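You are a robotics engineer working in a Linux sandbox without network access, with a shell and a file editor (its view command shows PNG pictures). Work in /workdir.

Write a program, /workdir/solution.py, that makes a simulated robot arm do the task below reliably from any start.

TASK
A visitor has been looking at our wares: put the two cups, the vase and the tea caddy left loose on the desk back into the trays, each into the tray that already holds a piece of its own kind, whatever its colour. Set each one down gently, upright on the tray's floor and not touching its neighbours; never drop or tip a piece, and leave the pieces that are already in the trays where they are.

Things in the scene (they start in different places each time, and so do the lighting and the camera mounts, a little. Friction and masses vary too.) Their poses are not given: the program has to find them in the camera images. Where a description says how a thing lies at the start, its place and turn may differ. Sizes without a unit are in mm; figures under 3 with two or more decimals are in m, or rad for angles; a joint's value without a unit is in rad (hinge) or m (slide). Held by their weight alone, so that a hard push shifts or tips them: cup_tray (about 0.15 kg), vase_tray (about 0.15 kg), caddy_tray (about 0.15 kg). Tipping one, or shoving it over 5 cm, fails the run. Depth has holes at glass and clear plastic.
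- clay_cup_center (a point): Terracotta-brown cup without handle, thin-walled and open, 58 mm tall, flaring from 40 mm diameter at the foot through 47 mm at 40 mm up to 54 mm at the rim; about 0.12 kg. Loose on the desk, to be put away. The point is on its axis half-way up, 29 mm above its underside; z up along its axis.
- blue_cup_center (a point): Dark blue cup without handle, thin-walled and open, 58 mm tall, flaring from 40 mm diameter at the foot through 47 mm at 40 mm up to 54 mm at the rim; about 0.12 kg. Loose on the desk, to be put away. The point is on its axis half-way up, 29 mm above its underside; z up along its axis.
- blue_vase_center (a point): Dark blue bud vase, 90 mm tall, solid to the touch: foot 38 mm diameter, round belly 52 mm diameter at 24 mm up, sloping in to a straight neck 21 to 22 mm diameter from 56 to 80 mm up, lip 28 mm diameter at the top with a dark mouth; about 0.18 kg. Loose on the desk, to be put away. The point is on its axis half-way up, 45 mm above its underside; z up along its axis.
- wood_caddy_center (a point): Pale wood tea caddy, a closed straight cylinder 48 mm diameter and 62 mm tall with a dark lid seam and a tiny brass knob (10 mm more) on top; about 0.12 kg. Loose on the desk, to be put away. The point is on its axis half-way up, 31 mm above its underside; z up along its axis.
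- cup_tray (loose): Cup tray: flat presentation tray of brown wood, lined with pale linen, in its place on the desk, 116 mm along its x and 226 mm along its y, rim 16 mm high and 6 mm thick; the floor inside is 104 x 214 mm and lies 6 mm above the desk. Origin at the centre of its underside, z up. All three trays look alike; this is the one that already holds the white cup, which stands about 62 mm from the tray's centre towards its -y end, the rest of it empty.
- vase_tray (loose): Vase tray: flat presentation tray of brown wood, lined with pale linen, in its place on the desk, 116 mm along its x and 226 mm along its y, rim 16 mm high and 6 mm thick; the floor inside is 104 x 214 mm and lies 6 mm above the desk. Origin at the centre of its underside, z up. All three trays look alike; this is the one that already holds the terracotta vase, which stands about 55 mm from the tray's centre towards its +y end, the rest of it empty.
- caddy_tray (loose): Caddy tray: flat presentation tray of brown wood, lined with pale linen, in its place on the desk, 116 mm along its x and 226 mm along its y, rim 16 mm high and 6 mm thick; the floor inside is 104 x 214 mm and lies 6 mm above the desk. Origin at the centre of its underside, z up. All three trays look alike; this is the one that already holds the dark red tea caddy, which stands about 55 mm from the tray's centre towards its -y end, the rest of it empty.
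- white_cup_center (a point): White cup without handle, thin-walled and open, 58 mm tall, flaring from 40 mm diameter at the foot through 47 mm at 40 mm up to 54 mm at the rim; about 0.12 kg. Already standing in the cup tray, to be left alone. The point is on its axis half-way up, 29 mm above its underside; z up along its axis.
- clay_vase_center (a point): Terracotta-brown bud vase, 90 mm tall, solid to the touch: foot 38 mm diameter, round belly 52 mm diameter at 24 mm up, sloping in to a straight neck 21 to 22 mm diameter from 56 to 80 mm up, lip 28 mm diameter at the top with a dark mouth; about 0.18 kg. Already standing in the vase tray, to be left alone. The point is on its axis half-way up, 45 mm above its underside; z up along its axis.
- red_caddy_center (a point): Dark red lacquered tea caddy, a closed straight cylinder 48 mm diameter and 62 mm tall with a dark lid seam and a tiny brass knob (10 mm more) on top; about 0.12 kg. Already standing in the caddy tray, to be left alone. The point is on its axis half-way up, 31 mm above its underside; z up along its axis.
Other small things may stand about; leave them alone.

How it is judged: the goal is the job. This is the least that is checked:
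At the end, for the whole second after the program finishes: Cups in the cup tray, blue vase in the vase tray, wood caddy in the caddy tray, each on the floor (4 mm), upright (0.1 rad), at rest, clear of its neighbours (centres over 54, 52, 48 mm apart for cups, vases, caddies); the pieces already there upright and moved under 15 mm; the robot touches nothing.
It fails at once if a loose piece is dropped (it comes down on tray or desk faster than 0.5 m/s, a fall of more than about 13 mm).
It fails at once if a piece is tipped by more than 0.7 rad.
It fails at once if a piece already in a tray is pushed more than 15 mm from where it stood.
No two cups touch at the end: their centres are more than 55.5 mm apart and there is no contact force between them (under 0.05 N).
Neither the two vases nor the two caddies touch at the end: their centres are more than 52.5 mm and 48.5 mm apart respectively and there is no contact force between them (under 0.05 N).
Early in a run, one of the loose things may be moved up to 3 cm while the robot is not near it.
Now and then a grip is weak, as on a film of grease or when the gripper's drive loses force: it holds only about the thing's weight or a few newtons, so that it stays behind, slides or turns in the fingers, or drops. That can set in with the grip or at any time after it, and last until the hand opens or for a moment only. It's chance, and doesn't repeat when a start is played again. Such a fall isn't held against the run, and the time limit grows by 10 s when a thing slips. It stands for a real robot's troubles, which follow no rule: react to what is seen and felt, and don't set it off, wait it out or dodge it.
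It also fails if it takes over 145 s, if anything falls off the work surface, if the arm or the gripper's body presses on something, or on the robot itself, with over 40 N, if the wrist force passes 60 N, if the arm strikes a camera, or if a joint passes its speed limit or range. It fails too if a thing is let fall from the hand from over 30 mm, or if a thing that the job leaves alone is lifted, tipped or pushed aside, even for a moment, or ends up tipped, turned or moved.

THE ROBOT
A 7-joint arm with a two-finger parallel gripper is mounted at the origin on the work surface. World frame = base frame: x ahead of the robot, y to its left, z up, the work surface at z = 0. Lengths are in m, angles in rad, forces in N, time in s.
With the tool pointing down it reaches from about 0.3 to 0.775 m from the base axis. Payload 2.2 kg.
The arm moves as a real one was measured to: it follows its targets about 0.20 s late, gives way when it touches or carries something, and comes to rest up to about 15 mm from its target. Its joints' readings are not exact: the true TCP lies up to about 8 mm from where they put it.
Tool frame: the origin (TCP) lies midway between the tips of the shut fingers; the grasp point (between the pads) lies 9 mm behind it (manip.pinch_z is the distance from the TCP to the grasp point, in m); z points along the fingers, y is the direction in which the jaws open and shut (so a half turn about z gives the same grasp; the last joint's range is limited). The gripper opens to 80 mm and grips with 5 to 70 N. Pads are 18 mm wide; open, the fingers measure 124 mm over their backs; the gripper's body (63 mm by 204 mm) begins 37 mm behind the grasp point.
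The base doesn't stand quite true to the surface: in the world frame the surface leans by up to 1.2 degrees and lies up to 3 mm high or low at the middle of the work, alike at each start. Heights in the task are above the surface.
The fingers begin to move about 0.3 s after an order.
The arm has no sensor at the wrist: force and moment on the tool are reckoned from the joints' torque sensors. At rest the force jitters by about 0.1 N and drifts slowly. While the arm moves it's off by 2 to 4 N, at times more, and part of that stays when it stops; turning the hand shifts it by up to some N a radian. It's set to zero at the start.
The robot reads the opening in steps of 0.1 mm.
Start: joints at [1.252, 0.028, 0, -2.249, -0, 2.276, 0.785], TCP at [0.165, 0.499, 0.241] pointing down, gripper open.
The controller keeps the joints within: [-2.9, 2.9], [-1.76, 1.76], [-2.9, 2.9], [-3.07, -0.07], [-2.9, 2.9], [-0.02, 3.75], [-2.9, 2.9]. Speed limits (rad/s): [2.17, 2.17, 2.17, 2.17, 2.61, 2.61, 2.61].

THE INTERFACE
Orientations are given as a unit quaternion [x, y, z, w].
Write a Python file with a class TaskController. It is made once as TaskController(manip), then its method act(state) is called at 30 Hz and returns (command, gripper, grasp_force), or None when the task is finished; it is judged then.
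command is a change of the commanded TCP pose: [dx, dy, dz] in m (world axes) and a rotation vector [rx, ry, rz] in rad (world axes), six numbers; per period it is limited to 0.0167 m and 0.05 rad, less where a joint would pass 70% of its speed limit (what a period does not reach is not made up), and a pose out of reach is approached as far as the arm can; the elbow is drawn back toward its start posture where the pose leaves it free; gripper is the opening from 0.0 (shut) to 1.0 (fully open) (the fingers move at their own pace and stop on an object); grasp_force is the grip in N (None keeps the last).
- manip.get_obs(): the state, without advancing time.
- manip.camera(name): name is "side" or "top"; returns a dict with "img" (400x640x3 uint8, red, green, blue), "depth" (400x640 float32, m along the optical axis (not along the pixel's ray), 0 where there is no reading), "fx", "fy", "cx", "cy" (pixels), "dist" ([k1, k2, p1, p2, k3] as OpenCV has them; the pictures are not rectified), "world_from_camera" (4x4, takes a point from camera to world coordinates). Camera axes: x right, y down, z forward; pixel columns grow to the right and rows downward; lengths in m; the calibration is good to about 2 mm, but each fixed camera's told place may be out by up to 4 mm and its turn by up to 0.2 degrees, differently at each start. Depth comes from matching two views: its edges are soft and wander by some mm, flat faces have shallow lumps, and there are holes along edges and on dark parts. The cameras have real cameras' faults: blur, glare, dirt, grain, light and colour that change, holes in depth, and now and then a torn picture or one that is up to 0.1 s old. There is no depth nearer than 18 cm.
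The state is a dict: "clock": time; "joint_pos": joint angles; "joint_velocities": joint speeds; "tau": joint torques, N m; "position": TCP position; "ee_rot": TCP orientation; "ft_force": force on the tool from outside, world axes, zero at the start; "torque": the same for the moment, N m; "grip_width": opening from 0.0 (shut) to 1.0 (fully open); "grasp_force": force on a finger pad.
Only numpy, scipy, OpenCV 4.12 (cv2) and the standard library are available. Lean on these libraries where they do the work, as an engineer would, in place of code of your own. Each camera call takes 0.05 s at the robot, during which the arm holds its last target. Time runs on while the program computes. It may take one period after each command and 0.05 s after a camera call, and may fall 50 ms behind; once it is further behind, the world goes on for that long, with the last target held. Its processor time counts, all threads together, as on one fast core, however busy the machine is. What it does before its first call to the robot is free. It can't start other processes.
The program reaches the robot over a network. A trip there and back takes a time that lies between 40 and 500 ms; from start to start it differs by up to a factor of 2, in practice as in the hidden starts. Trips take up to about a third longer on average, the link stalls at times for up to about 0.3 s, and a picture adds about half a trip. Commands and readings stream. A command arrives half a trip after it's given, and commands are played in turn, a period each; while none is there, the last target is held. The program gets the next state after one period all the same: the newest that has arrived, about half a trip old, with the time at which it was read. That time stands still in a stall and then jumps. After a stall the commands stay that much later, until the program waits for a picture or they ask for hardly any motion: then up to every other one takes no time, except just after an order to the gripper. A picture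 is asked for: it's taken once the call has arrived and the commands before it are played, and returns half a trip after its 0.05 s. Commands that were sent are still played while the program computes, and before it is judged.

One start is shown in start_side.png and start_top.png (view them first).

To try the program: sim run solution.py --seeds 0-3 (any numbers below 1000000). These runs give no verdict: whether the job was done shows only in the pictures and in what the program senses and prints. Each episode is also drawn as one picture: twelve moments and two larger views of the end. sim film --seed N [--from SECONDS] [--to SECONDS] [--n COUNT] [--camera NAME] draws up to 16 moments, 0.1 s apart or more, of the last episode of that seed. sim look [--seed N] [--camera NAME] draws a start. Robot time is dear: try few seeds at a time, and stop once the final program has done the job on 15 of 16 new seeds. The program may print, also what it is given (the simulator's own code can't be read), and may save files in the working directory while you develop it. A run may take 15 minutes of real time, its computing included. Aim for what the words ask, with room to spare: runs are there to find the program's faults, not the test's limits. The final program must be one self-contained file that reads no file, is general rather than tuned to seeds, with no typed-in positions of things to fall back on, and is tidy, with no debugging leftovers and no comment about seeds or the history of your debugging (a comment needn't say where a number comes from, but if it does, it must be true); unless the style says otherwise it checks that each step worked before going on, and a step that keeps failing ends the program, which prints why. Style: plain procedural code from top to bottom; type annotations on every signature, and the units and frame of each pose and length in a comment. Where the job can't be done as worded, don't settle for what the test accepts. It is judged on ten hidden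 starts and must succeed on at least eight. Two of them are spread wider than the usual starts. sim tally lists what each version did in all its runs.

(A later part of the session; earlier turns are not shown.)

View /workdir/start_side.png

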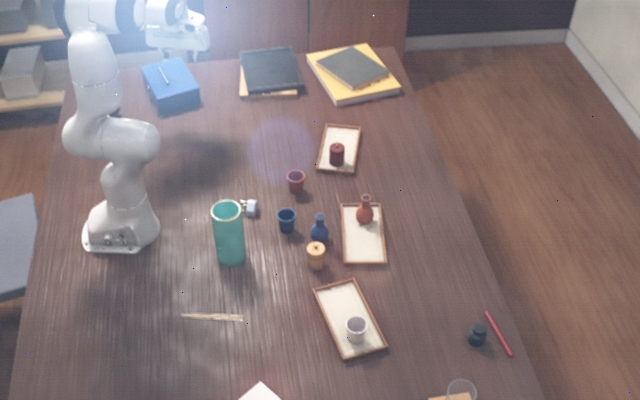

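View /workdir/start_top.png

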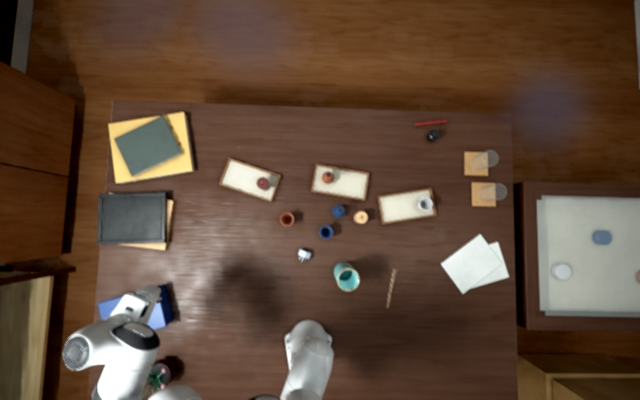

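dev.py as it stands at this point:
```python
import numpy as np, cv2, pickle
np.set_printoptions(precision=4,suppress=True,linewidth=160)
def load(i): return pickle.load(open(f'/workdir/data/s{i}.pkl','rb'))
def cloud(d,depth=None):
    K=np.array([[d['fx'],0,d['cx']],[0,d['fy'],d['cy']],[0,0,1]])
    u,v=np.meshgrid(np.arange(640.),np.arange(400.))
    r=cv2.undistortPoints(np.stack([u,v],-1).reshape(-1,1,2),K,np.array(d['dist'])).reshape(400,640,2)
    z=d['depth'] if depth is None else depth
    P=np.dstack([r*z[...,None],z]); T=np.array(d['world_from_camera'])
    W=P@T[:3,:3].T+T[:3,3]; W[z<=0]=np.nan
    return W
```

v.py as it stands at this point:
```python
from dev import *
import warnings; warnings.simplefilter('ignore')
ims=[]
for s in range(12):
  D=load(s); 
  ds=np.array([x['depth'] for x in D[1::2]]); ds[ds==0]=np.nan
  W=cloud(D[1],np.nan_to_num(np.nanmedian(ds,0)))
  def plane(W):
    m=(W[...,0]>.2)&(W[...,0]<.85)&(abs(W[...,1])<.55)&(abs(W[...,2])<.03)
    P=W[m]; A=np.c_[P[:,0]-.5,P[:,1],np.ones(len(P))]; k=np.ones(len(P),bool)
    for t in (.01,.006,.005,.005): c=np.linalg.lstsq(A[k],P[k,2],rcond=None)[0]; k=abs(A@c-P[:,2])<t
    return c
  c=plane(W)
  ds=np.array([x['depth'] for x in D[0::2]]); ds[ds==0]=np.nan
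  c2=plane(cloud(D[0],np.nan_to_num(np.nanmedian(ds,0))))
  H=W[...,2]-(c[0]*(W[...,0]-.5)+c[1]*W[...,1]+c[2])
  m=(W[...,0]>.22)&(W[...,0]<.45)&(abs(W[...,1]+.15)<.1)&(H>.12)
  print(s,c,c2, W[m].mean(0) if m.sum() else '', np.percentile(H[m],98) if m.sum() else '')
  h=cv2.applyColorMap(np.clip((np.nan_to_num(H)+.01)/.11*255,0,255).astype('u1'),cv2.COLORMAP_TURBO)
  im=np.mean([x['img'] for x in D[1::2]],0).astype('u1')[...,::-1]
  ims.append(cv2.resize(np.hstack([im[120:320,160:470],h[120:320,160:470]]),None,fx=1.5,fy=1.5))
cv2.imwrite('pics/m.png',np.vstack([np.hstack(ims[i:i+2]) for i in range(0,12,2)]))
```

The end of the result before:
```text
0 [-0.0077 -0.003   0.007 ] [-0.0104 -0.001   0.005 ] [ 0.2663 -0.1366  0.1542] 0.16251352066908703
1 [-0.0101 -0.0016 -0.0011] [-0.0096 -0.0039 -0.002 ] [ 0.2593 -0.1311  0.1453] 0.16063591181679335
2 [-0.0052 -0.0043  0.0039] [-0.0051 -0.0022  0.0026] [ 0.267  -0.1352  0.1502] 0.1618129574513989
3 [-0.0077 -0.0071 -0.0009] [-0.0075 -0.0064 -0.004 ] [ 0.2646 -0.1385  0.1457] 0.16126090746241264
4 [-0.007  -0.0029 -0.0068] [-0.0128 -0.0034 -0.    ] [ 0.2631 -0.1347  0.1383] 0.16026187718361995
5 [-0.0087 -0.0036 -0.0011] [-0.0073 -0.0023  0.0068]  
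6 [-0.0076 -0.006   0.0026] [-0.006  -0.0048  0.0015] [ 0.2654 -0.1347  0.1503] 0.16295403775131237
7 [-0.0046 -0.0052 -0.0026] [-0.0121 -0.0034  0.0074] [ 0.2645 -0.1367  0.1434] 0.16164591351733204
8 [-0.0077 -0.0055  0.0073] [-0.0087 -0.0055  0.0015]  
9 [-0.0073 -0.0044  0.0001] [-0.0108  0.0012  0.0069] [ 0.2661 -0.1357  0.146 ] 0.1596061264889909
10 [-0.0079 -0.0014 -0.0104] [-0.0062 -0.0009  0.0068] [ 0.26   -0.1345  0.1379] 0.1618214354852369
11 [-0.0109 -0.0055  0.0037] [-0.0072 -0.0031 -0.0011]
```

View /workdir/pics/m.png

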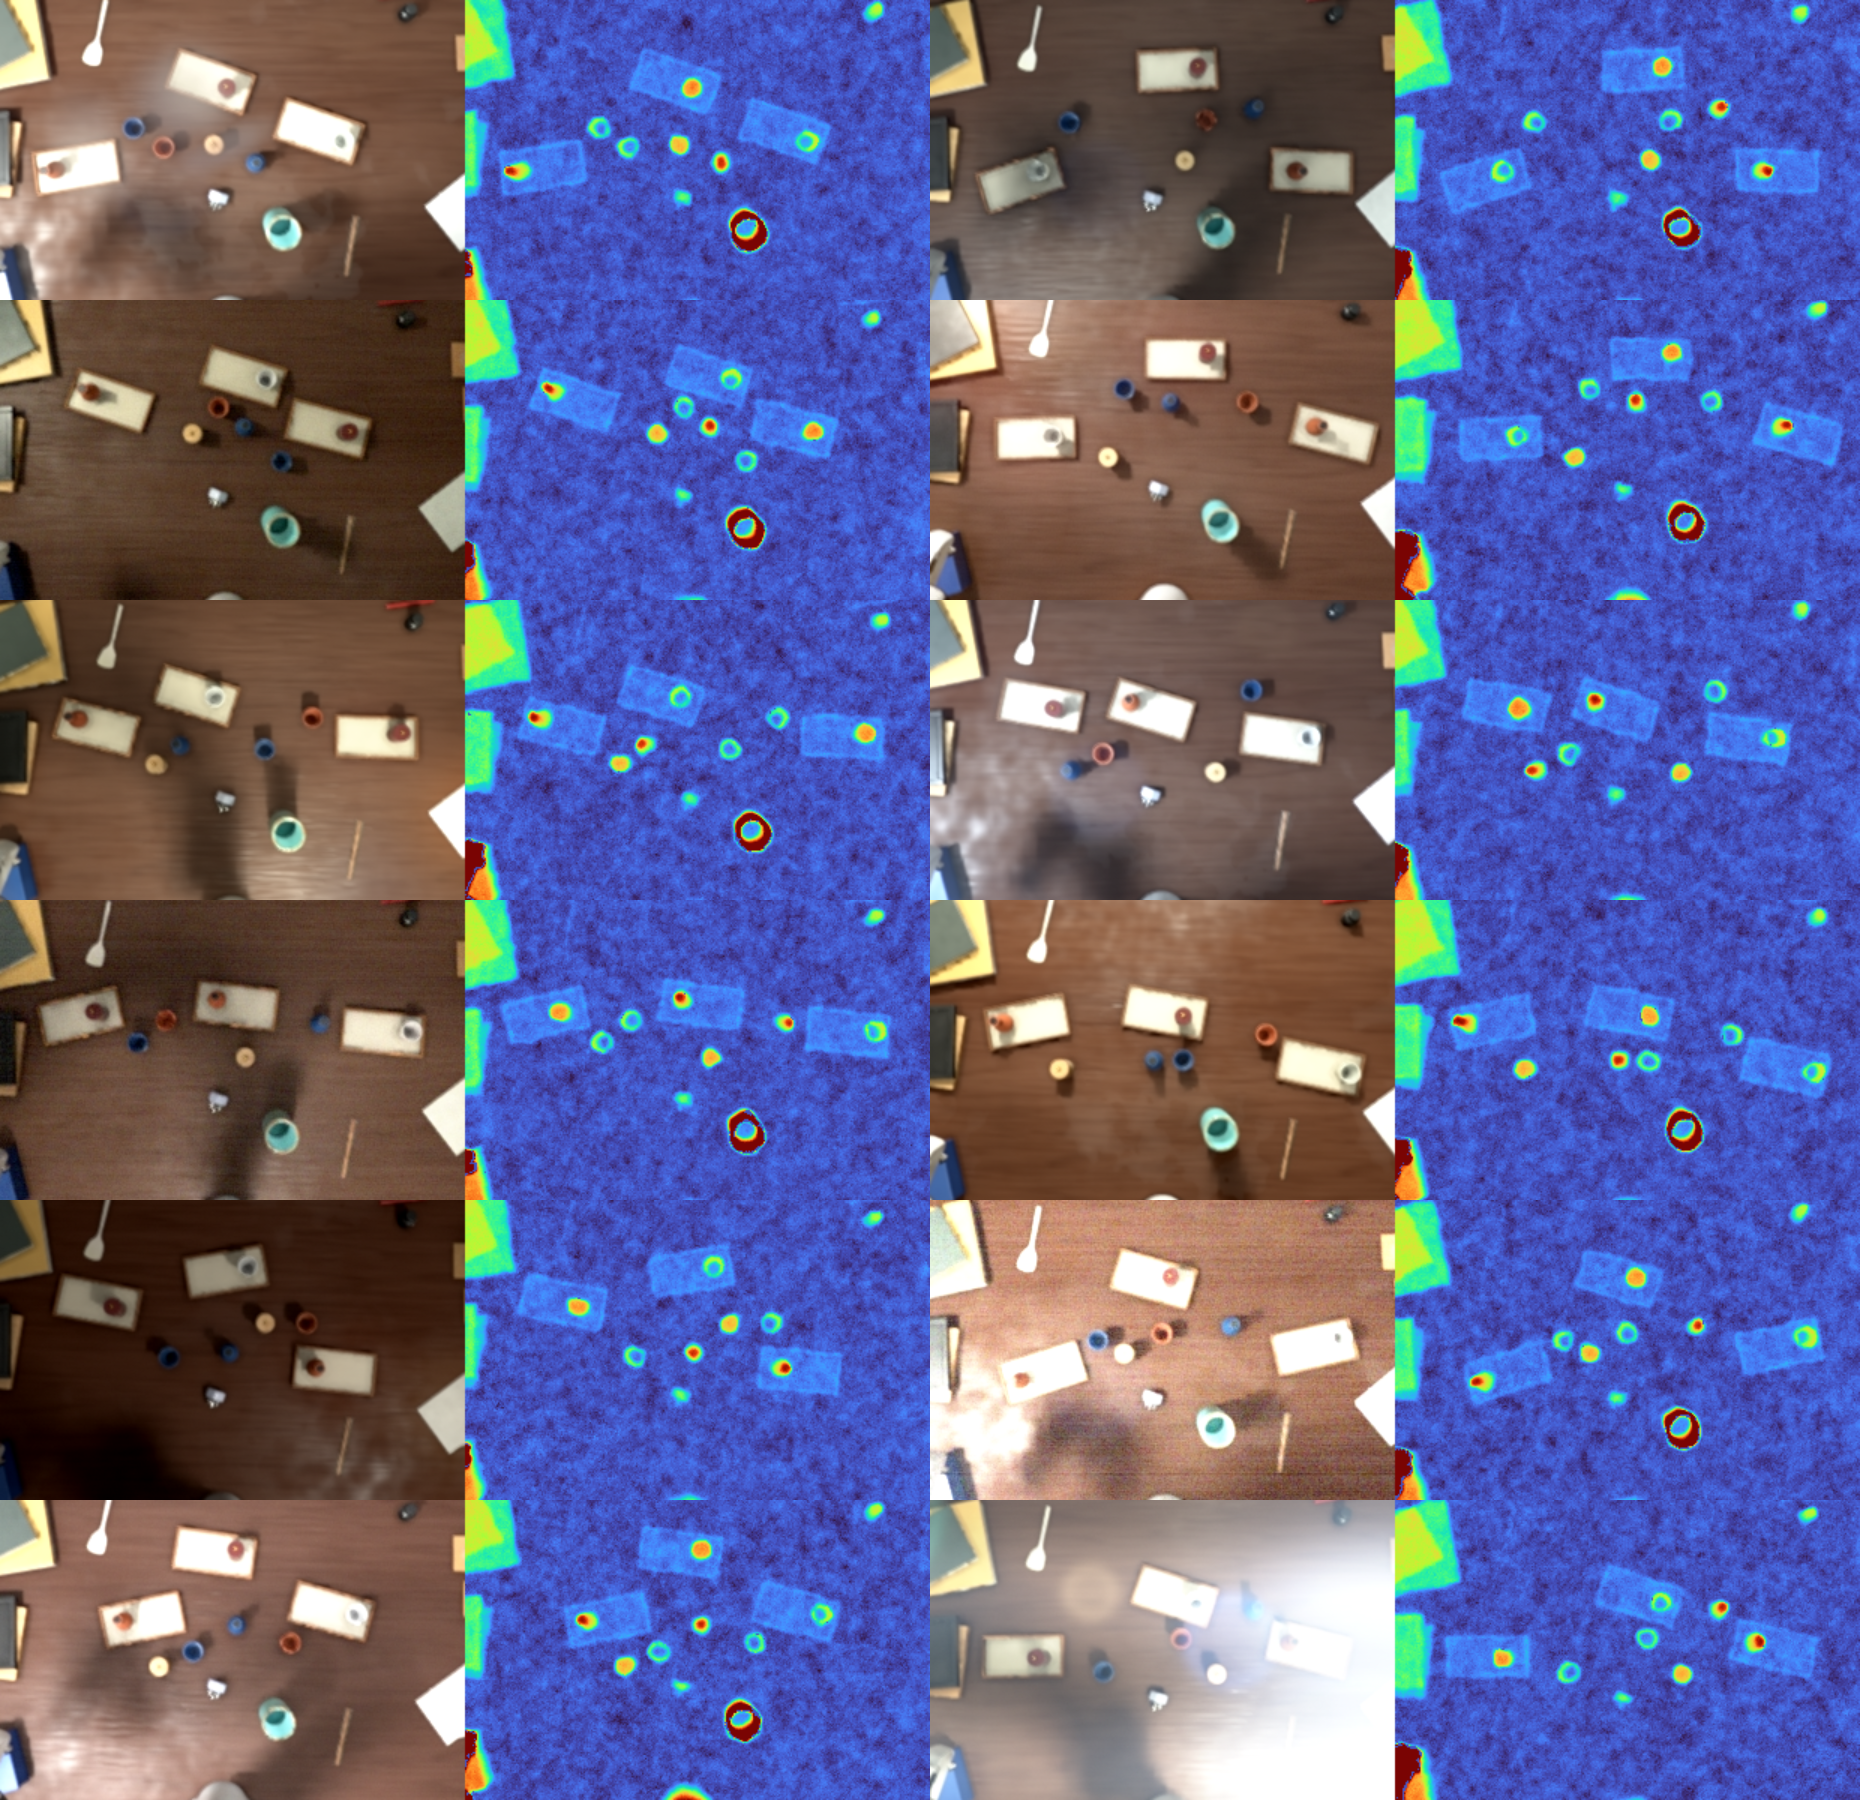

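```bash
cd /workdir; cat > exp1.py <<'E'
import numpy as np, pickle, time, os
from scipy.spatial.transform import Rotation as R
def down(yaw): return R.from_euler('z',yaw)*R.from_euler('x',np.pi)
class TaskController:
    def __init__(s, manip):
        s.m=manip; s.g=None; s.log=[]; s.pics=[]; s.op=1.
    def act(s, st):
        s.st=st
        if s.g is None:
            s.p=st['position'].copy(); s.r=R.from_quat(st['ee_rot']); s.g=s.run()
        s.log.append(dict(st,cmd=s.p.copy(),cr=s.r.as_quat(),op=s.op))
        try: return next(s.g)
        except StopIteration:
            pickle.dump((s.log,s.pics),open('/workdir/data/e1_%d.pkl'%(os.getpid()),'wb')); print(os.getpid()); return None
    def to(s,p,r):
        d=np.r_[p-s.p,(r*s.r.inv()).as_rotvec()]; s.p=p.copy(); s.r=r
        return d,s.op,20.
    def move(s,p,yaw,v=.3):
        p=np.array(p,float);p0=s.p.copy(); r0=s.r; w=(down(yaw)*r0.inv()).as_rotvec()
        n=int(max(np.linalg.norm(p-p0)/v,np.linalg.norm(w)/1.0,.3)*1.57*30)+1
        for i in range(1,n+1):
            a=.5-.5*np.cos(np.pi*i/n); yield s.to(p0+a*(p-p0),R.from_rotvec(a*w)*r0)
    def wait(s,t):
        for i in range(int(t*30)): yield s.to(s.p,s.r)
    def snap(s):
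        s.pics.append((s.m.camera('side'),s.m.camera('top'),s.m.get_obs()))
    def run(s):
        s.snap()
        for p,y in (((.45,.25,.24),.6),((.45,.25,.13),.6),((.5,0,.13),0),((.5,0,.13),1.57),((.68,0,.13),1.57),((.5,-.4,.13),0)):
            yield from s.move(p,y); yield from s.wait(1.2); s.snap()
            for k in range(2):
                e=np.array(p)-s.st['position']; print(p,np.round(e*1000,1),np.round((down(y)*R.from_quat(s.st['ee_rot']).inv()).as_rotvec(),3),np.round(s.st['ft_force'],1))
                yield from s.move(s.p+e,y); yield from s.wait(.8)
            print('   ',np.round((np.array(p)-s.st['position'])*1000,1))
        yield from s.move((.5,-.2,.13),1.57); yield from s.wait(1.); s.snap()
        s.op=0; yield from s.wait(2); s.snap()
        s.op=1; yield from s.wait(2)
        yield from s.move((.5,-.2,.2),1.57,.1); yield from s.wait(1.)
        yield from s.move((.5,-.2,.13),1.57,.03); yield from s.wait(1.)
E
sim run exp1.py --seeds 5; ls pics data
```

```text
seed 5: ran (51.66 s)
  peaks (forces smoothed over 0.04 s; joint_speed as a share of its limit): {'wrist_N': 1.68, 'joint_speed': 0.5}
  printed:
    (0.45, 0.25, 0.24) [5.2 2.6 1.4] [ 0.007 -0.001  0.009] [ 2.2 -1.5  0.8]
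    (0.45, 0.25, 0.24) [-0.8 -0.1  0.3] [0.006 0.005 0.009] [ 2.5 -2.   1.7]
        [-0.6 -0.3  0.3]
    (0.45, 0.25, 0.13) [2.5 2.2 5.4] [ 0.02  -0.007  0.008] [ 1.9 -1.2 -0.6]
    (0.45, 0.25, 0.13) [-1.5 -1.1  1.1] [0.012 0.001 0.007] [ 2.5 -1.4  0.3]
        [-1.8 -1.3  0.1]
    (0.5, 0, 0.13) [4.  0.3 2.7] [ 0.001 -0.014 -0.014] [ 4.5 -2.8 -0.2]
    (0.5, 0, 0.13) [ 0.1 -1.4  0.3] [-0.008 -0.007 -0.009] [ 2.7 -2.7  0.8]
        [-0.2 -0.3  0.3]
    (0.5, 0, 0.13) [-0.2 -1.9  0.2] [-0.008 -0.007  0.018] [ 1.  -1.9  1.7]
    (0.5, 0, 0.13) [-0.2  0.8  0.4] [-0.004 -0.007  0.016] [ 1.8 -1.4  2. ]
        [-0.1  0.4  0.4]
    (0.68, 0, 0.13) [ 3.3 -0.8  1.4] [-0.006  0.01   0.015] [ 0.3 -2.3 -1.1]
    (0.68, 0, 0.13) [ 0.3  0.2 -0.3] [-0.004  0.01   0.015] [ 0.2 -1.3 -0.8]
        [-0.   0.1 -0. ]
    (0.5, -0.4, 0.13) [ 2.3 -4.1  2.2] [-0.007  0.006 -0.009] [ 3.2 -3.   0.9]
    (0.5, -0.4, 0.13) [-0.4  0.1 -0.6] [-0.003  0.011 -0.009] [ 4.7 -2.4 -0.2]
        [-0.1  0.1  0.3]
    6561
seed 5 drawn, picture: /workdir/pics/film_13_5.png
1 run
data:
e1_6561.pkl
s0.pkl
s1.pkl
s10.pkl
s11.pkl
s2.pkl
s3.pkl
s4.pkl
s5.pkl
s6.pkl
s7.pkl
s8.pkl
s9.pkl

pics:
d0.png
d5.png
d6.png
film_13_5.png
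look_1.png
look_2.png
look_3.png
look_4.png
look_5.png
look_6.png
m.png
```

```bash
cd /workdir; cat >> dev.py <<'E'
def proj(d,P):
    T=np.linalg.inv(d['world_from_camera']); K=np.array([[d['fx'],0,d['cx']],[0,d['fy'],d['cy']],[0,0,1]])
    return cv2.projectPoints(np.array(P,float).reshape(-1,3)@T[:3,:3].T+T[:3,3],np.zeros(3),np.zeros(3),K,np.array(d['dist']))[0].reshape(-1,2)
def plot(path,t,series,w=1800,h=220):
    out=[]
    for name,Y in series:
        Y=np.array(Y,float).reshape(len(t),-1); im=np.full((h,w,3),255,'u1'); lo,hi=np.nanmin(Y),np.nanmax(Y)+1e-9
        X=(np.array(t)-t[0])/(t[-1]-t[0])*(w-1)
        for s in np.arange(np.ceil(t[0]),t[-1],1 if t[-1]-t[0]<40 else 5):
            x=int((s-t[0])/(t[-1]-t[0])*(w-1)); cv2.line(im,(x,0),(x,h),(220,220,220)); cv2.putText(im,str(int(s)),(x,h-3),0,.4,(0,0,0))
        y0=int(h-10-(0-lo)/(hi-lo)*(h-20)); cv2.line(im,(0,y0),(w,y0),(180,180,180))
        for k in range(Y.shape[1]):
            cv2.polylines(im,[np.c_[X,h-10-(Y[:,k]-lo)/(hi-lo)*(h-20)].astype('i4')],False,[(0,0,220),(0,160,0),(220,0,0),(0,0,0)][k%4],1,cv2.LINE_AA)
        cv2.putText(im,f'{name} [{lo:.4g},{hi:.4g}]',(5,14),0,.5,(0,0,0)); im[-1]=0; out.append(im)
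    cv2.imwrite(path,np.vstack(out))
E
python3 -c "
from dev import *
L,P=pickle.load(open('data/e1_6561.pkl','rb'))
g=lambda k:np.array([l[k] for l in L]); t=g('clock')
plot('pics/p.png',t,[('pos',g('position')),('err',np.clip(g('cmd')-g('position'),-.02,.02)),('F',g('ft_force')),('T',g('torque')),('w',np.c_[g('op'),g('grip_width')]),('dt',np.r_[0,np.diff(t)])])
ims=[];tops=[]
for s,tp,st in P[1:]:
  u,v=proj(s,st['position'])[0]; a,b=int(u)-50,max(int(v)-70,0)
  im=cv2.resize(s['img'][b:b+100,a:a+100,::-1],None,fx=4.5,fy=4.5,interpolation=cv2.INTER_CUBIC); cv2.circle(im,(int((u-a+.5)*4.5),int((v-b+.5)*4.5)),2,(0,0,255),-1); ims.append(im)
  u,v=proj(tp,st['position'])[0]; a,b=int(u)-50,max(int(v)-50,0)
  H=cloud(tp)[...,2]; h=cv2.applyColorMap(np.clip((np.nan_to_num(H)+.01)/.5*255,0,255).astype('u1'),cv2.COLORMAP_TURBO)
  im=cv2.resize(h[b:b+100,a:a+100],None,fx=4.5,fy=4.5,interpolation=cv2.INTER_NEAREST); cv2.circle(im,(int((u-a+.5)*4.5),int((v-b+.5)*4.5)),2,(255,255,255),-1); tops.append(im)
cv2.imwrite('pics/m.png',np.vstack([np.hstack(ims[:4]),np.hstack(ims[4:]),np.hstack(tops[:4]),np.hstack(tops[4:])]))
"
```

View /workdir/pics/m.png

View /workdir/pics/p.png

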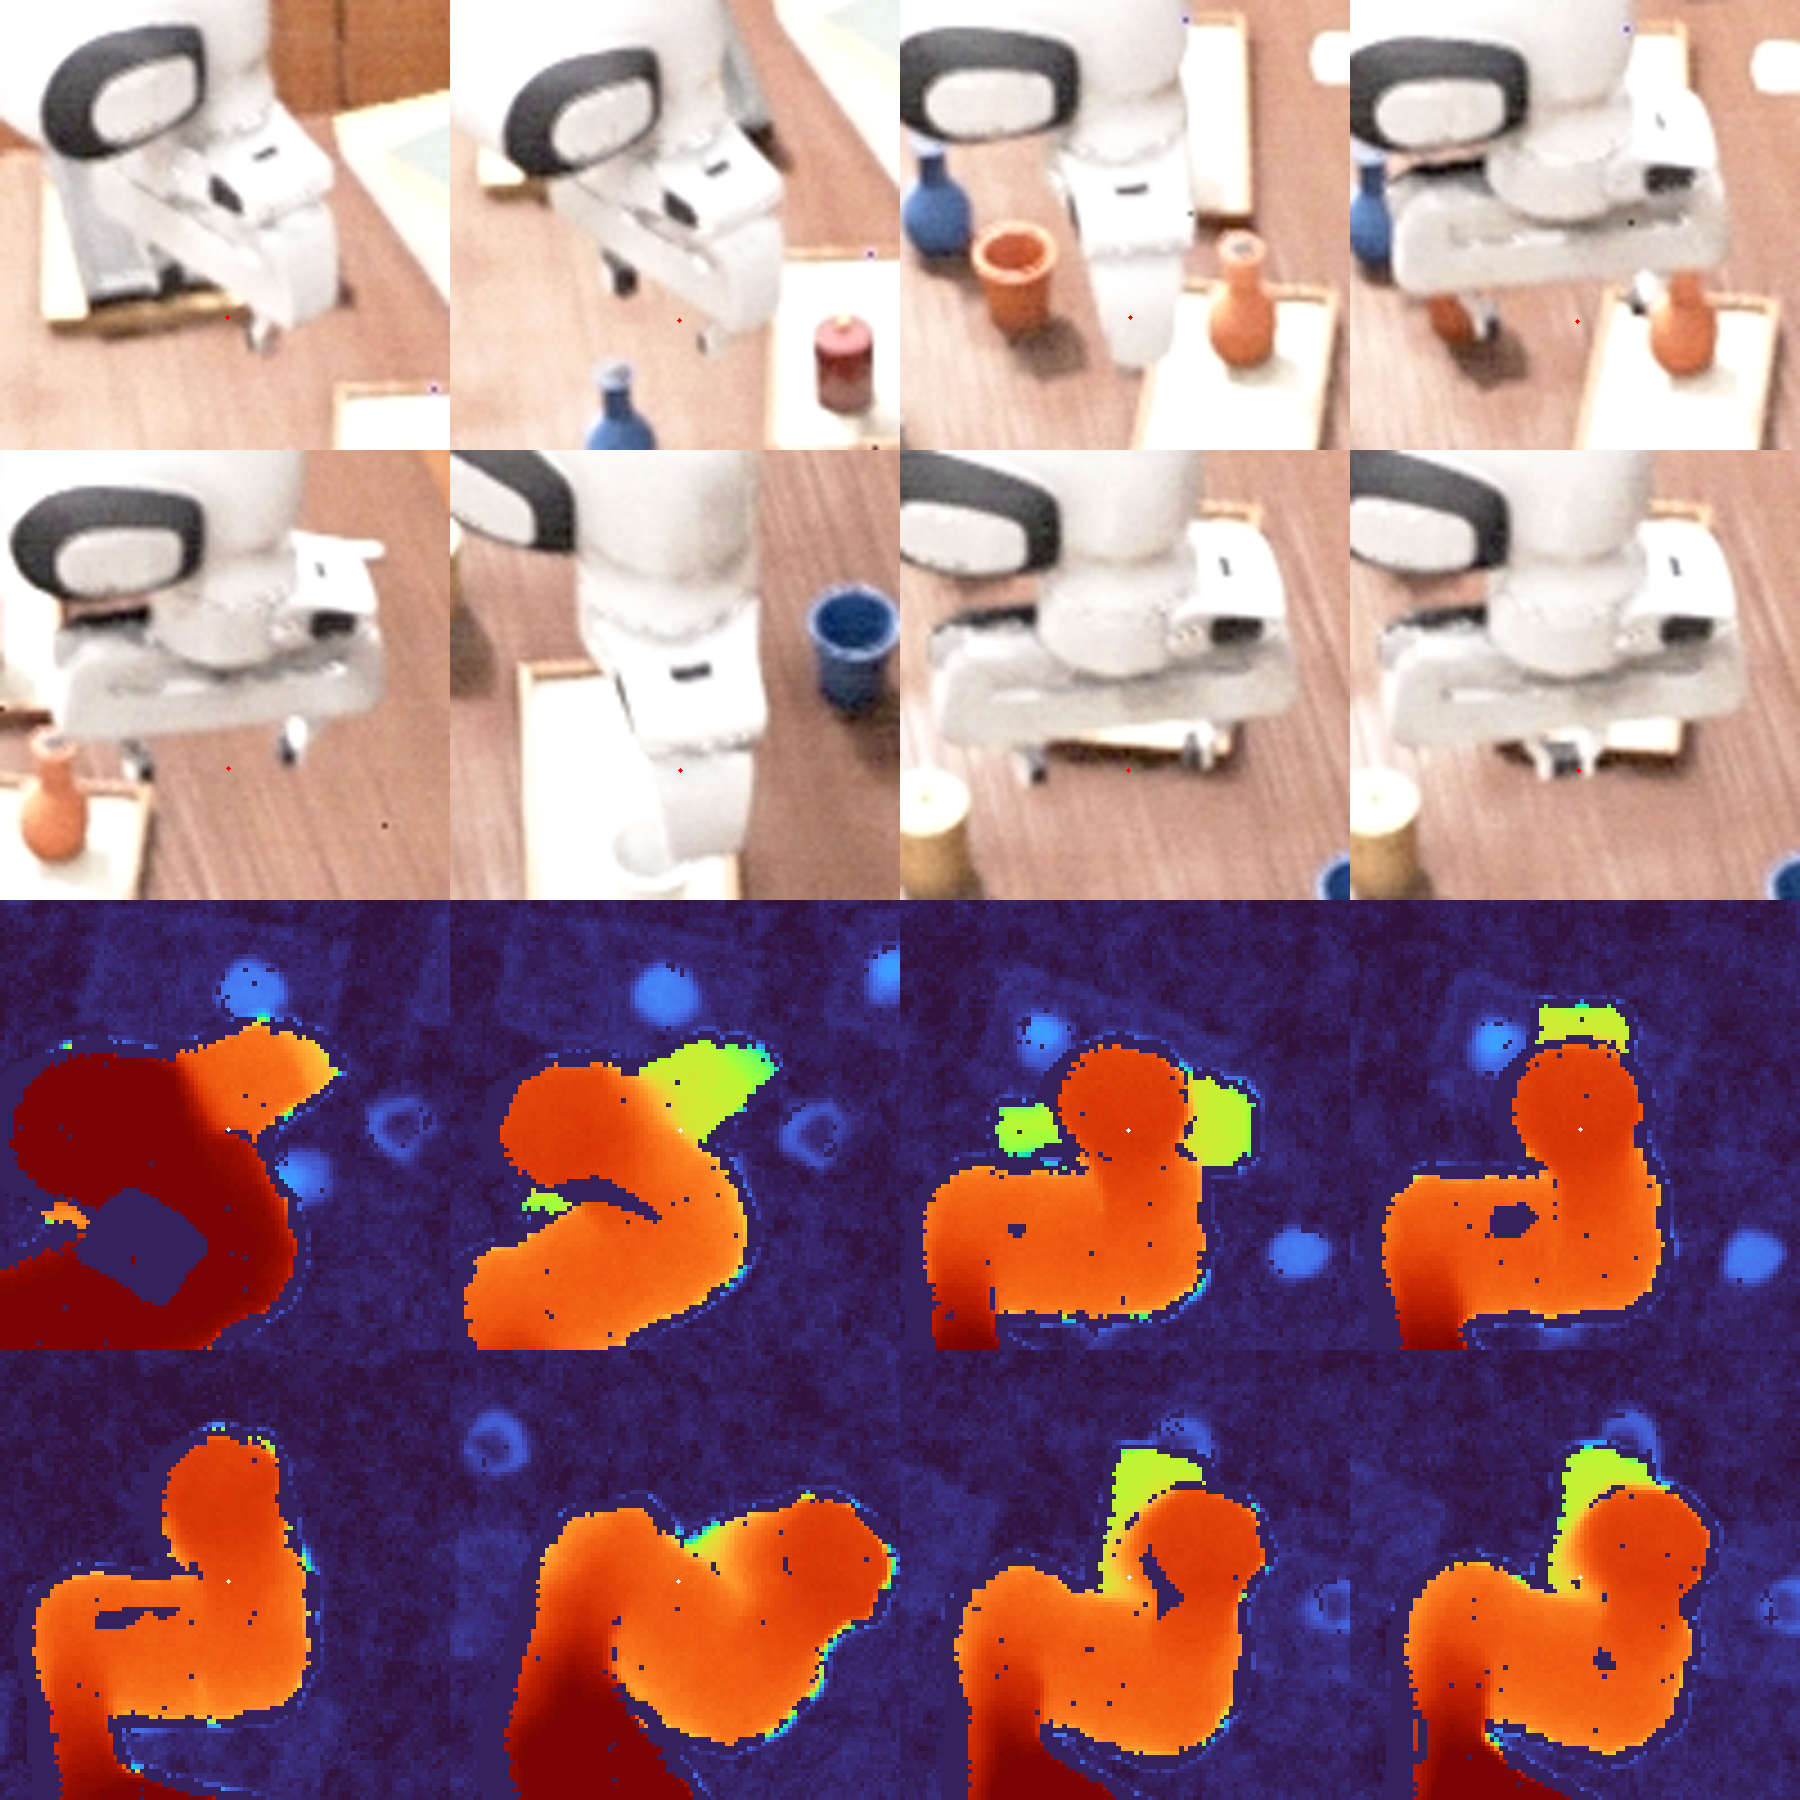

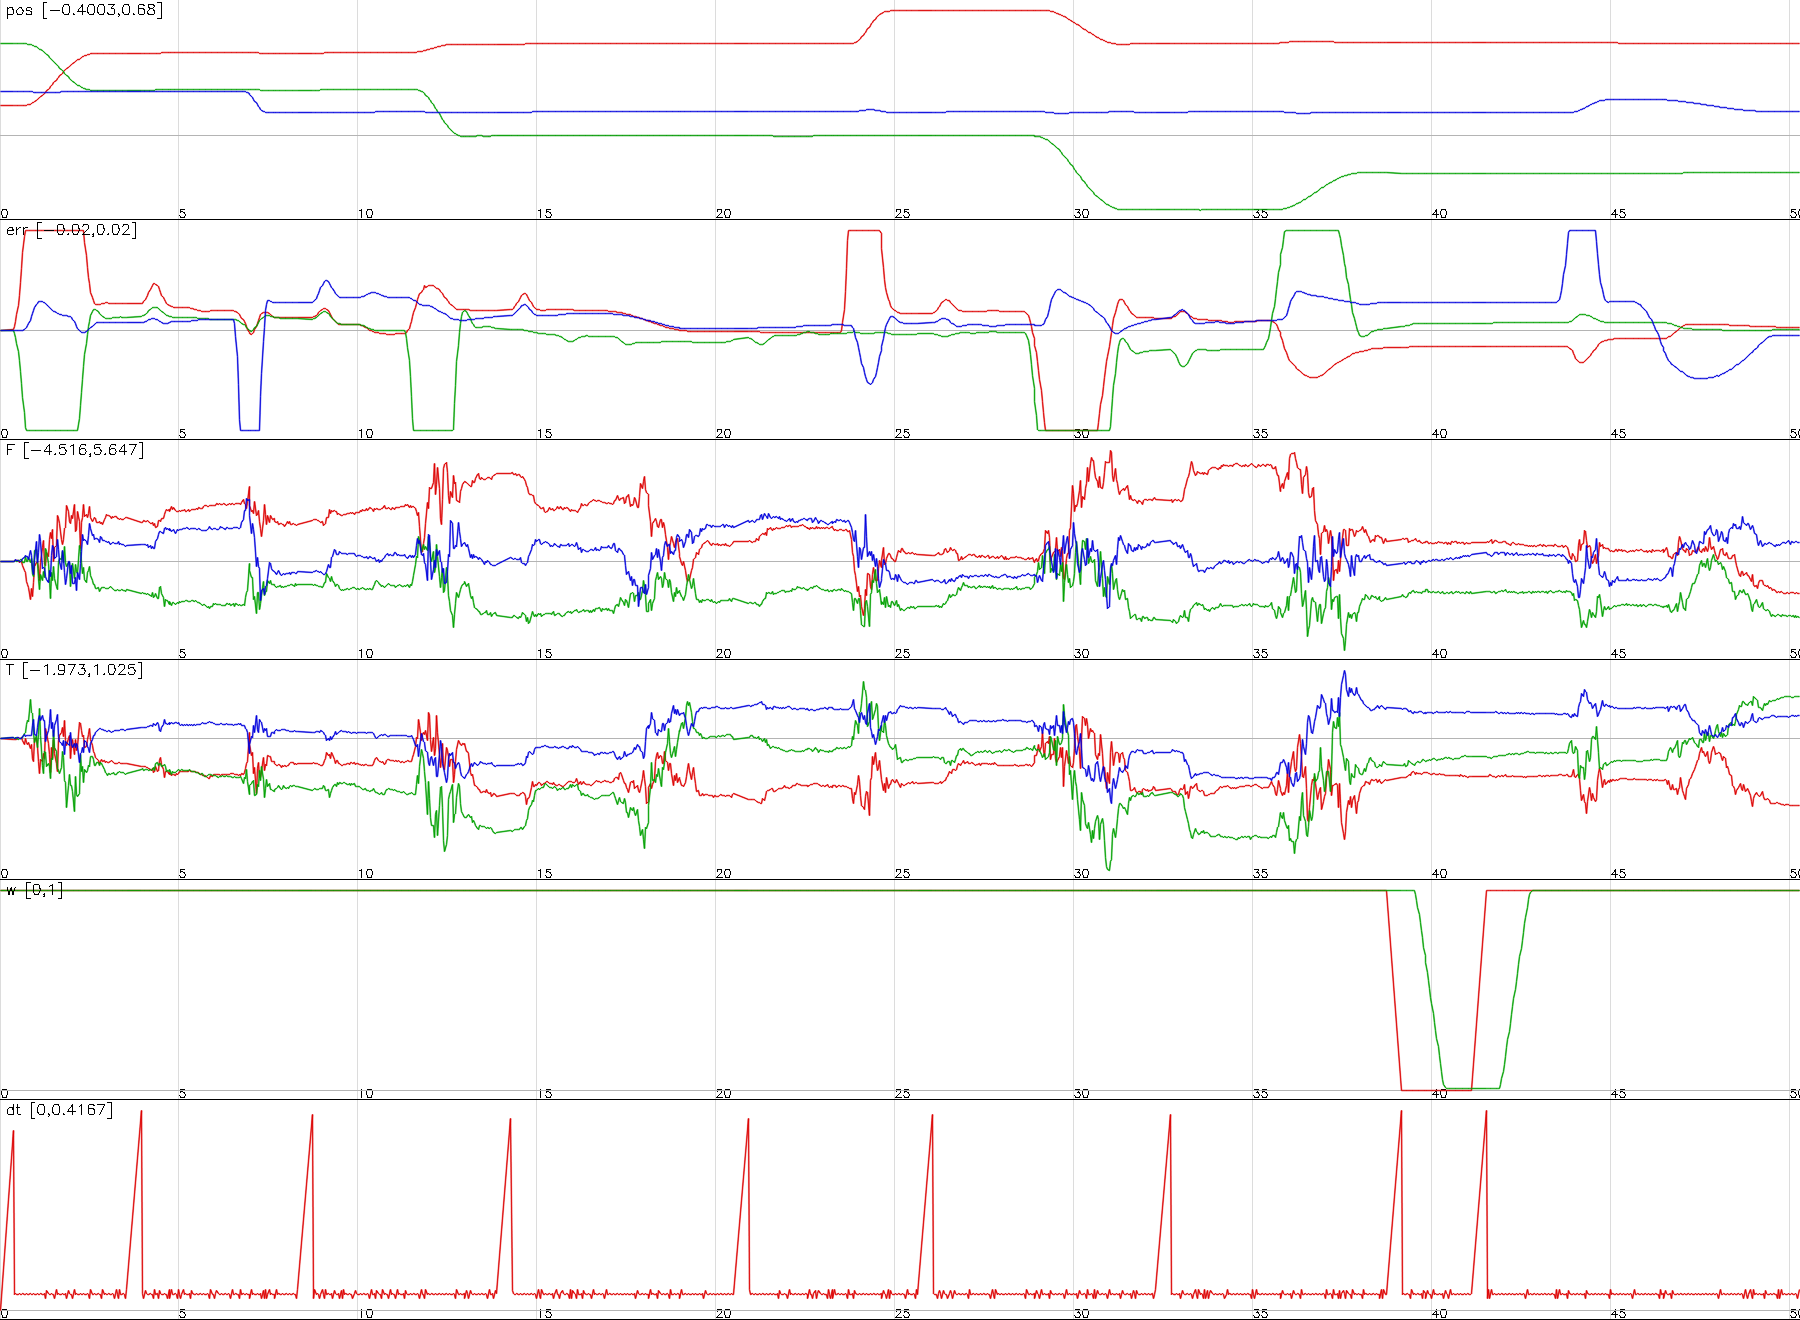

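```bash
cd /workdir; cat > per.py <<'E'
import numpy as np, cv2, warnings
from scipy import ndimage, optimize
CELL=.002; X0,Y0=.10,-.70; NX,NY=400,700
PROFILE={'cup':([0,.040,.058],[.020,.0235,.027]),
 'vase':([0,.010,.024,.038,.050,.056,.080,.086,.090],[.019,.0235,.026,.022,.014,.011,.0105,.014,.014]),
 'caddy':([0,.062,.0621,.072],[.024,.024,.004,.004])}
def rectify(frames, plane=None):
    d=frames[0]; T=np.array(d['world_from_camera']); eye=T[:3,3]
    ds=np.array([f['depth'] for f in frames]); 
    with warnings.catch_warnings():
        warnings.simplefilter('ignore'); ds[ds<=0]=np.nan; dep=np.nanmean(ds,0)
    img=np.mean([f['img'] for f in frames],0).astype('f4')
    K=np.array([[d['fx'],0,d['cx']],[0,d['fy'],d['cy']],[0,0,1]])
    u,v=np.meshgrid(np.arange(640.),np.arange(400.))
    r=cv2.undistortPoints(np.stack([u,v],-1).reshape(-1,1,2),K,np.array(d['dist'])).reshape(400,640,2)
    rays=np.dstack([r,np.ones((400,640))])@T[:3,:3].T
    W=eye+rays*dep[...,None]
    m=(W[...,0]>.2)&(W[...,0]<.85)&(abs(W[...,1])<.55)&(abs(W[...,2])<.03)
    P=W[m]; A=np.c_[P[:,0]-.5,P[:,1],np.ones(len(P))]; k=np.ones(len(P),bool)
    for t in (.01,.006,.004,.004): c=np.linalg.lstsq(A[k],P[k,2],rcond=None)[0]; k=abs(A@c-P[:,2])<t
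    H=(W[...,2]-(c[0]*(W[...,0]-.5)+c[1]*W[...,1]+c[2])).astype('f4')
    if plane is None: plane=c[:2]
    gx,gy=np.meshgrid(X0+CELL*np.arange(NX),Y0+CELL*np.arange(NY),indexing='ij')
    G=(np.dstack([gx,gy,plane[0]*(gx-.5)+plane[1]*gy])-eye)@T[:3,:3]
    x,y=G[...,0]/G[...,2],G[...,1]/G[...,2]; s=1+d['dist'][0]*(x*x+y*y)
    mu,mv=(d['fx']*x*s+d['cx']).astype('f4'),(d['fy']*y*s+d['cy']).astype('f4')
    ok=np.isfinite(H); idx=ndimage.distance_transform_edt(~ok,return_distances=False,return_indices=True)
    return dict(H=cv2.remap(H[tuple(idx)],mu,mv,cv2.INTER_LINEAR),ok=cv2.remap(ok.astype('f4'),mu,mv,cv2.INTER_LINEAR),img=cv2.remap(img,mu,mv,cv2.INTER_CUBIC),eye=eye,plane=plane)
def render(kind,xy,base,eye,org,n,wall=.003,fat=0.,ss=2):
    im=np.full((n*ss,n*ss),base,'f4'); zs,rs=PROFILE[kind]; c=CELL/ss
    for z in np.linspace(0,zs[-1],37):
        s=eye[2]/(eye[2]-z-base); p=(eye[:2]+(xy-eye[:2])*s-org)/c+(ss-1)/2; r=np.interp(z,zs,rs)
        ctr=(int(round(p[1]*16)),int(round(p[0]*16)))
        if kind=='cup' and z>.005:
            cv2.circle(im,ctr,int((r-.0015)*s/c*16),float(z+base),max(1,int(round((wall+2*fat)/c))),cv2.LINE_8,4)
        else: cv2.circle(im,ctr,int((r*s+fat)/c*16),float(z+base),-1,cv2.LINE_8,4)
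    return cv2.resize(im,(n,n),interpolation=cv2.INTER_AREA)
def fit(V,kind,xy,base,fat=.001,blur=2.,wall=.003,n=48):
    eye=V['eye']; mid=eye[:2]+(xy-eye[:2])*eye[2]/(eye[2]-.04)
    i,j=np.round((mid-(X0,Y0))/CELL-n/2).astype(int); org=np.array([X0+i*CELL,Y0+j*CELL])
    t=cv2.GaussianBlur(render(kind,xy,base,eye,org,n,wall,fat),(0,0),blur)
    m=7; 
    if i<m or j<m or i+n+m>NX or j+n+m>NY: return xy,1,t
    w=cv2.dilate((t>base+.008).astype('u1'),np.ones((5,5))).astype('f4')
    S=cv2.matchTemplate(V['H'][i-m:i+n+m,j-m:j+n+m],t,cv2.TM_SQDIFF,mask=w)/w.sum()
    a,b=np.unravel_index(S[1:-1,1:-1].argmin(),(2*m-1,2*m-1)); a+=1;b+=1
    sub=lambda l,c,r:np.clip(.5*(l-r)/max(l-2*c+r,1e-12),-1,1)
    d=np.array([a-m+sub(*S[a-1:a+2,b]),b-m+sub(*S[a,b-1:b+2])])*CELL
    return xy+d*(eye[2]-.045)/eye[2],np.sqrt(S[a,b]),t
def cands(V):
    H=cv2.GaussianBlur(V['H'],(0,0),1.); lab,n=ndimage.label(ndimage.binary_fill_holes(H>.02)); out=[]
    for k,sl in enumerate(ndimage.find_objects(lab),1):
        m=lab[sl]==k; a=m.sum()*CELL**2
        if a<.0008 or a>.007: continue
        c=np.array(ndimage.center_of_mass(m))+(sl[0].start,sl[1].start); p=np.array([X0,Y0])+c*CELL
        e=V['eye']; p=e[:2]+(p-e[:2])*(e[2]-.035)/e[2]
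        if np.hypot(*p)<.85: out.append(p)
    return out
E
cat > t1.py <<'E'
from dev import *; from per import *
Vs=[rectify(load(s)[1::2]) for s in range(12)]
pickle.dump(Vs,open('data/Vs.pk','wb'))
good=[]
for s,V in enumerate(Vs):
    print('seed',s)
    for p in cands(V):
        r={(k,b):fit(V,k,p,b) for k in PROFILE for b in (0,.006)}
        best=min(r,key=lambda k:r[k][1])
        print('  ',p,best,np.array([min(r[k,0][1],r[k,.006][1]) for k in PROFILE])*1000)
        if r[best][1]<.0085 and p[0]>.37: good.append((s,best,r[best][0]))
pickle.dump(good,open('data/good.pk','wb'))
for fat in (-.001,0,.001,.002):
  for blur in (1.5,2,2.5,3):
   for wall in (.003,.005):
    e={k:[] for k in PROFILE}
    for s,(k,b),p in good: e[k].append(fit(Vs[s],k,p,b,fat,blur,wall)[1])
    print(fat,blur,wall,np.array([np.mean(e[k]) for k in e])*1000)
E
python3 t1.py
```

```text
seed 0
   [0.3407 0.0277] ('cup', 0) [21.9572 30.0926 28.5578]
   [0.4112 0.4654] ('vase', 0) [21.8987  6.6066 12.7194]
   [ 0.4314 -0.0748] ('vase', 0) [29.0287  6.6371 11.9943]
   [0.473  0.1744] ('cup', 0) [10.6628 28.3742 25.0293]
   [0.4789 0.0367] ('caddy', 0) [24.0842 11.2747  6.4391]
   [ 0.4864 -0.3071] ('cup', 0) [ 7.1358 24.9683 21.6476]
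   [0.5261 0.2522] ('cup', 0) [ 9.9908 28.1401 25.334 ]
   [0.6319 0.0029] ('caddy', 0) [23.0391 11.6944  6.7667]
seed 1
   [0.3307 0.03  ] ('cup', 0) [19.9418 28.7124 26.6668]
   [ 0.3962 -0.3663] ('vase', 0) [23.526   6.2296 12.7722]
   [0.4088 0.3413] ('cup', 0) [ 7.015  25.8897 21.9823]
   [ 0.432  -0.0606] ('caddy', 0) [23.0161 12.0988  4.4012]
   [ 0.5473 -0.1254] ('cup', 0) [ 9.9956 30.4172 27.5553]
   [0.5429 0.2557] ('cup', 0) [10.1585 26.7402 23.6619]
   [ 0.5689 -0.2533] ('vase', 0) [25.4452  5.2144 12.5857]
   [ 0.6892 -0.0998] ('caddy', 0) [22.1842 11.7348  5.5331]
seed 2
   [0.3401 0.0252] ('cup', 0) [22.658  31.0557 29.6021]
   [ 0.4344 -0.1473] ('cup', 0) [10.0196 33.071  27.9409]
   [0.5055 0.0981] ('caddy', 0) [22.4316 11.6426  5.4702]
   [ 0.5175 -0.3298] ('caddy', 0) [22.3345 11.6535  6.449 ]
   [ 0.526  -0.0443] ('vase', 0) [28.0814  4.2734 12.6337]
   [0.5812 0.0271] ('cup', 0) [11.1369 31.1526 26.9454]
   [0.6199 0.3854] ('vase', 0) [23.2696  7.5408 13.703 ]
   [ 0.663  -0.1037] ('cup', 0) [ 7.3634 24.901  21.8966]
seed 3
   [0.3353 0.0234] ('cup', 0) [23.0609 31.7448 29.9834]
   [0.4189 0.1581] ('caddy', 0) [23.0928 11.5594  7.0409]
   [0.4733 0.3204] ('cup', 0) [ 8.4946 24.6551 20.6981]
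   [ 0.5148 -0.4057] ('vase', 0) [22.6211  6.6674 11.8904]
   [ 0.5741 -0.0065] ('vase', 0) [26.8298  5.4675 12.451 ]
   [ 0.5843 -0.2181] ('cup', 0) [10.6252 30.1991 26.4962]
   [0.6125 0.127 ] ('cup', 0) [10.2701 27.7177 24.7148]
   [ 0.7135 -0.1013] ('caddy', 0) [21.6396 12.1519  7.762 ]
seed 4
   [0.3357 0.0272] ('cup', 0) [21.4855 29.7926 28.215 ]
   [0.4283 0.2197] ('caddy', 0) [23.039  11.3644 10.7947]
   [ 0.4715 -0.0784] ('cup', 0) [10.2215 33.9977 26.9206]
   [0.4799 0.1551] ('vase', 0) [23.1719  9.243  15.0962]
   [ 0.5193 -0.4454] ('caddy', 0) [20.2214 13.2756  5.8933]
   [0.5487 0.4464] ('vase', 0) [21.839   6.9119 12.7825]
   [ 0.5622 -0.2148] ('cup', 0) [10.377  29.7235 26.4852]
   [0.6149 0.0613] ('cup', 0) [ 6.567  28.8599 24.9128]
seed 5
   [0.3355 0.0247] ('cup', 0) [21.8202 29.2872 27.7939]
   [ 0.3903 -0.1505] ('caddy', 0) [24.1379 11.606   9.169 ]
   [0.4021 0.2382] ('vase', 0) [25.283   6.7539 13.9975]
   [0.4459 0.152 ] ('cup', 0) [ 9.7648 29.5012 25.7719]
   [ 0.4795 -0.4088] ('cup', 0) [ 8.8265 21.9235 18.5465]
   [0.5688 0.2832] ('caddy', 0.006) [21.9547 14.9457  5.7159]
   [0.5858 0.0782] ('vase', 0.006) [26.6235  5.9665 11.7906]
   [ 0.6106 -0.2514] ('cup', 0) [ 9.2804 31.3238 27.6524]
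seed 6
   [0.3355 0.0229] ('cup', 0) [21.3421 30.1194 28.6314]
   [ 0.4465 -0.0489] ('caddy', 0) [25.552  10.6909  9.1746]
   [0.4858 0.2506] ('cup', 0) [ 9.6611 28.6594 25.9504]
   [ 0.5222 -0.4943] ('cup', 0) [ 6.8573 23.9939 19.7479]
   [ 0.5429 -0.2495] ('vase', 0) [23.2985  9.6665 16.0205]
   [0.5452 0.1699] ('cup', 0) [ 9.5213 29.0328 25.0181]
   [0.5661 0.3599] ('caddy', 0) [20.5564 11.3981  5.4926]
   [0.6033 0.0313] ('vase', 0) [26.4288  5.8539 11.9565]
seed 7
   [0.4022 0.2849] ('caddy', 0) [21.5497 12.0037  6.8386]
   [ 0.4154 -0.4885] ('cup', 0) [ 8.6923 23.4592 19.7355]
   [ 0.4324 -0.0462] ('cup', 0) [ 9.315  34.1747 27.2155]
   [0.4332 0.0316] ('vase', 0) [28.7556  4.2947 11.8663]
   [ 0.5138 -0.2761] ('cup', 0) [10.8523 29.648  27.0196]
   [0.5229 0.4535] ('vase', 0.006) [25.496   6.4427 14.643 ]
   [ 0.5541 -0.0461] ('caddy', 0) [23.2134 13.3693  6.9768]
seed 8
   [0.3352 0.0207] ('cup', 0) [21.536  29.2568 27.8334]
   [ 0.4141 -0.2505] ('vase', 0) [23.8671  6.0387 12.2055]
   [0.4349 0.1531] ('cup', 0) [11.428  30.7285 27.1976]
   [ 0.4498 -0.011 ] ('vase', 0) [28.67    7.6546 13.7416]
   [ 0.5303 -0.1073] ('caddy', 0) [23.8769 11.6702  8.7616]
   [ 0.5408 -0.2294] ('cup', 0) [11.0613 29.0495 26.589 ]
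   [0.5654 0.3034] ('caddy', 0) [22.6214 11.0511  7.5371]
   [ 0.6881 -0.0599] ('cup', 0) [ 6.4834 26.7055 22.4979]
seed 9
   [0.3406 0.0281] ('cup', 0) [21.254  29.5875 28.1395]
   [0.3941 0.392 ] ('vase', 0) [22.2044  7.178  12.7497]
   [0.4637 0.1003] ('caddy', 0) [23.8342 11.4102  7.1872]
   [ 0.4931 -0.4934] ('cup', 0.006) [ 7.1041 23.299  18.2841]
   [0.5021 0.1765] ('cup', 0) [11.5447 28.5802 25.7663]
   [ 0.5171 -0.0017] ('cup', 0) [ 8.7238 30.8858 26.206 ]
   [ 0.5299 -0.194 ] ('vase', 0) [26.4642 10.8203 17.5596]
   [ 0.6688 -0.0312] ('caddy', 0.006) [21.4742 13.5247  5.158 ]
seed 10
   [0.3382 0.0275] ('cup', 0) [21.6313 30.9794 29.9421]
   [0.39   0.1814] ('caddy', 0) [22.5508 11.543   7.0287]
   [0.4301 0.0918] ('cup', 0) [ 9.9499 33.5475 28.0494]
   [ 0.4613 -0.1724] ('cup', 0) [11.2049 33.0557 27.7146]
   [ 0.5069 -0.0231] ('vase', 0) [28.3584  7.3954 14.0536]
   [0.5097 0.2908] ('vase', 0) [24.2334  5.0529 11.5888]
   [ 0.5455 -0.3554] ('cup', 0) [ 8.1596 24.7442 21.3506]
   [ 0.7149 -0.017 ] ('caddy', 0.006) [22.0769 14.0018  5.6679]
seed 11
   [0.3307 0.0246] ('cup', 0) [22.4933 31.6408 30.4126]
   [ 0.3945 -0.1379] ('caddy', 0) [24.266  10.7633  6.058 ]
   [0.4004 0.1738] ('cup', 0) [ 9.2567 30.8546 27.7256]
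   [0.4407 0.3537] ('caddy', 0) [21.8282 12.9355  7.4324]
   [ 0.4793 -0.3392] ('vase', 0.006) [23.487   6.6443 11.0911]
   [ 0.4925 -0.0435] ('cup', 0) [ 9.7775 34.1942 27.9676]
   [ 0.5713 -0.2431] ('vase', 0) [24.6402  5.9839 14.3572]
   [ 0.593  -0.0831] ('cup', 0) [ 7.7612 28.7641 23.7411]
-0.001 1.5 0.003 [11.9216  8.1138  7.6866]
-0.001 1.5 0.005 [8.4903 8.1138 7.6866]
-0.001 2 0.003 [11.4866  7.2212  6.5407]
-0.001 2 0.005 [6.3994 7.2212 6.5407]
-0.001 2.5 0.003 [11.5348  6.9856  6.1484]
-0.001 2.5 0.005 [5.24   6.9856 6.1484]
-0.001 3 0.003 [11.8826  7.3348  6.4203]
-0.001 3 0.005 [5.0407 7.3348 6.4203]
0 1.5 0.003 [8.4902 6.9796 6.9752]
0 1.5 0.005 [9.5095 6.9796 6.9752]
0 2 0.003 [6.4    5.7898 5.6569]
0 2 0.005 [7.1179 5.7898 5.6569]
0 2.5 0.003 [5.2409 5.3049 5.1047]
0 2.5 0.005 [5.3538 5.3049 5.1047]
0 3 0.003 [5.0415 5.5319 5.2978]
0 3 0.005 [4.398  5.5319 5.2978]
0.001 1.5 0.003 [9.5094 7.33   7.4982]
0.001 1.5 0.005 [11.294   7.33    7.4982]
0.001 2 0.003 [7.1188 5.971  6.0829]
0.001 2 0.005 [9.0198 5.971  6.0829]
0.001 2.5 0.003 [5.3553 5.2118 5.3455]
0.001 2.5 0.005 [7.1723 5.2118 5.3455]
0.001 3 0.003 [4.4    5.126  5.2716]
0.001 3 0.005 [5.8697 5.126  5.2716]
0.002 1.5 0.003 [11.2946  8.9353  8.9455]
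0.002 1.5 0.005 [13.3008  8.9353  8.9455]
0.002 2 0.003 [9.0207 7.5256 7.4914]
0.002 2 0.005 [11.2324  7.5256  7.4914]
0.002 2.5 0.003 [7.1742 6.5803 6.5692]
0.002 2.5 0.005 [9.475  6.5803 6.5692]
0.002 3 0.003 [5.8714 6.1452 6.1948]
0.002 3 0.005 [8.0973 6.1452 6.1948]
```

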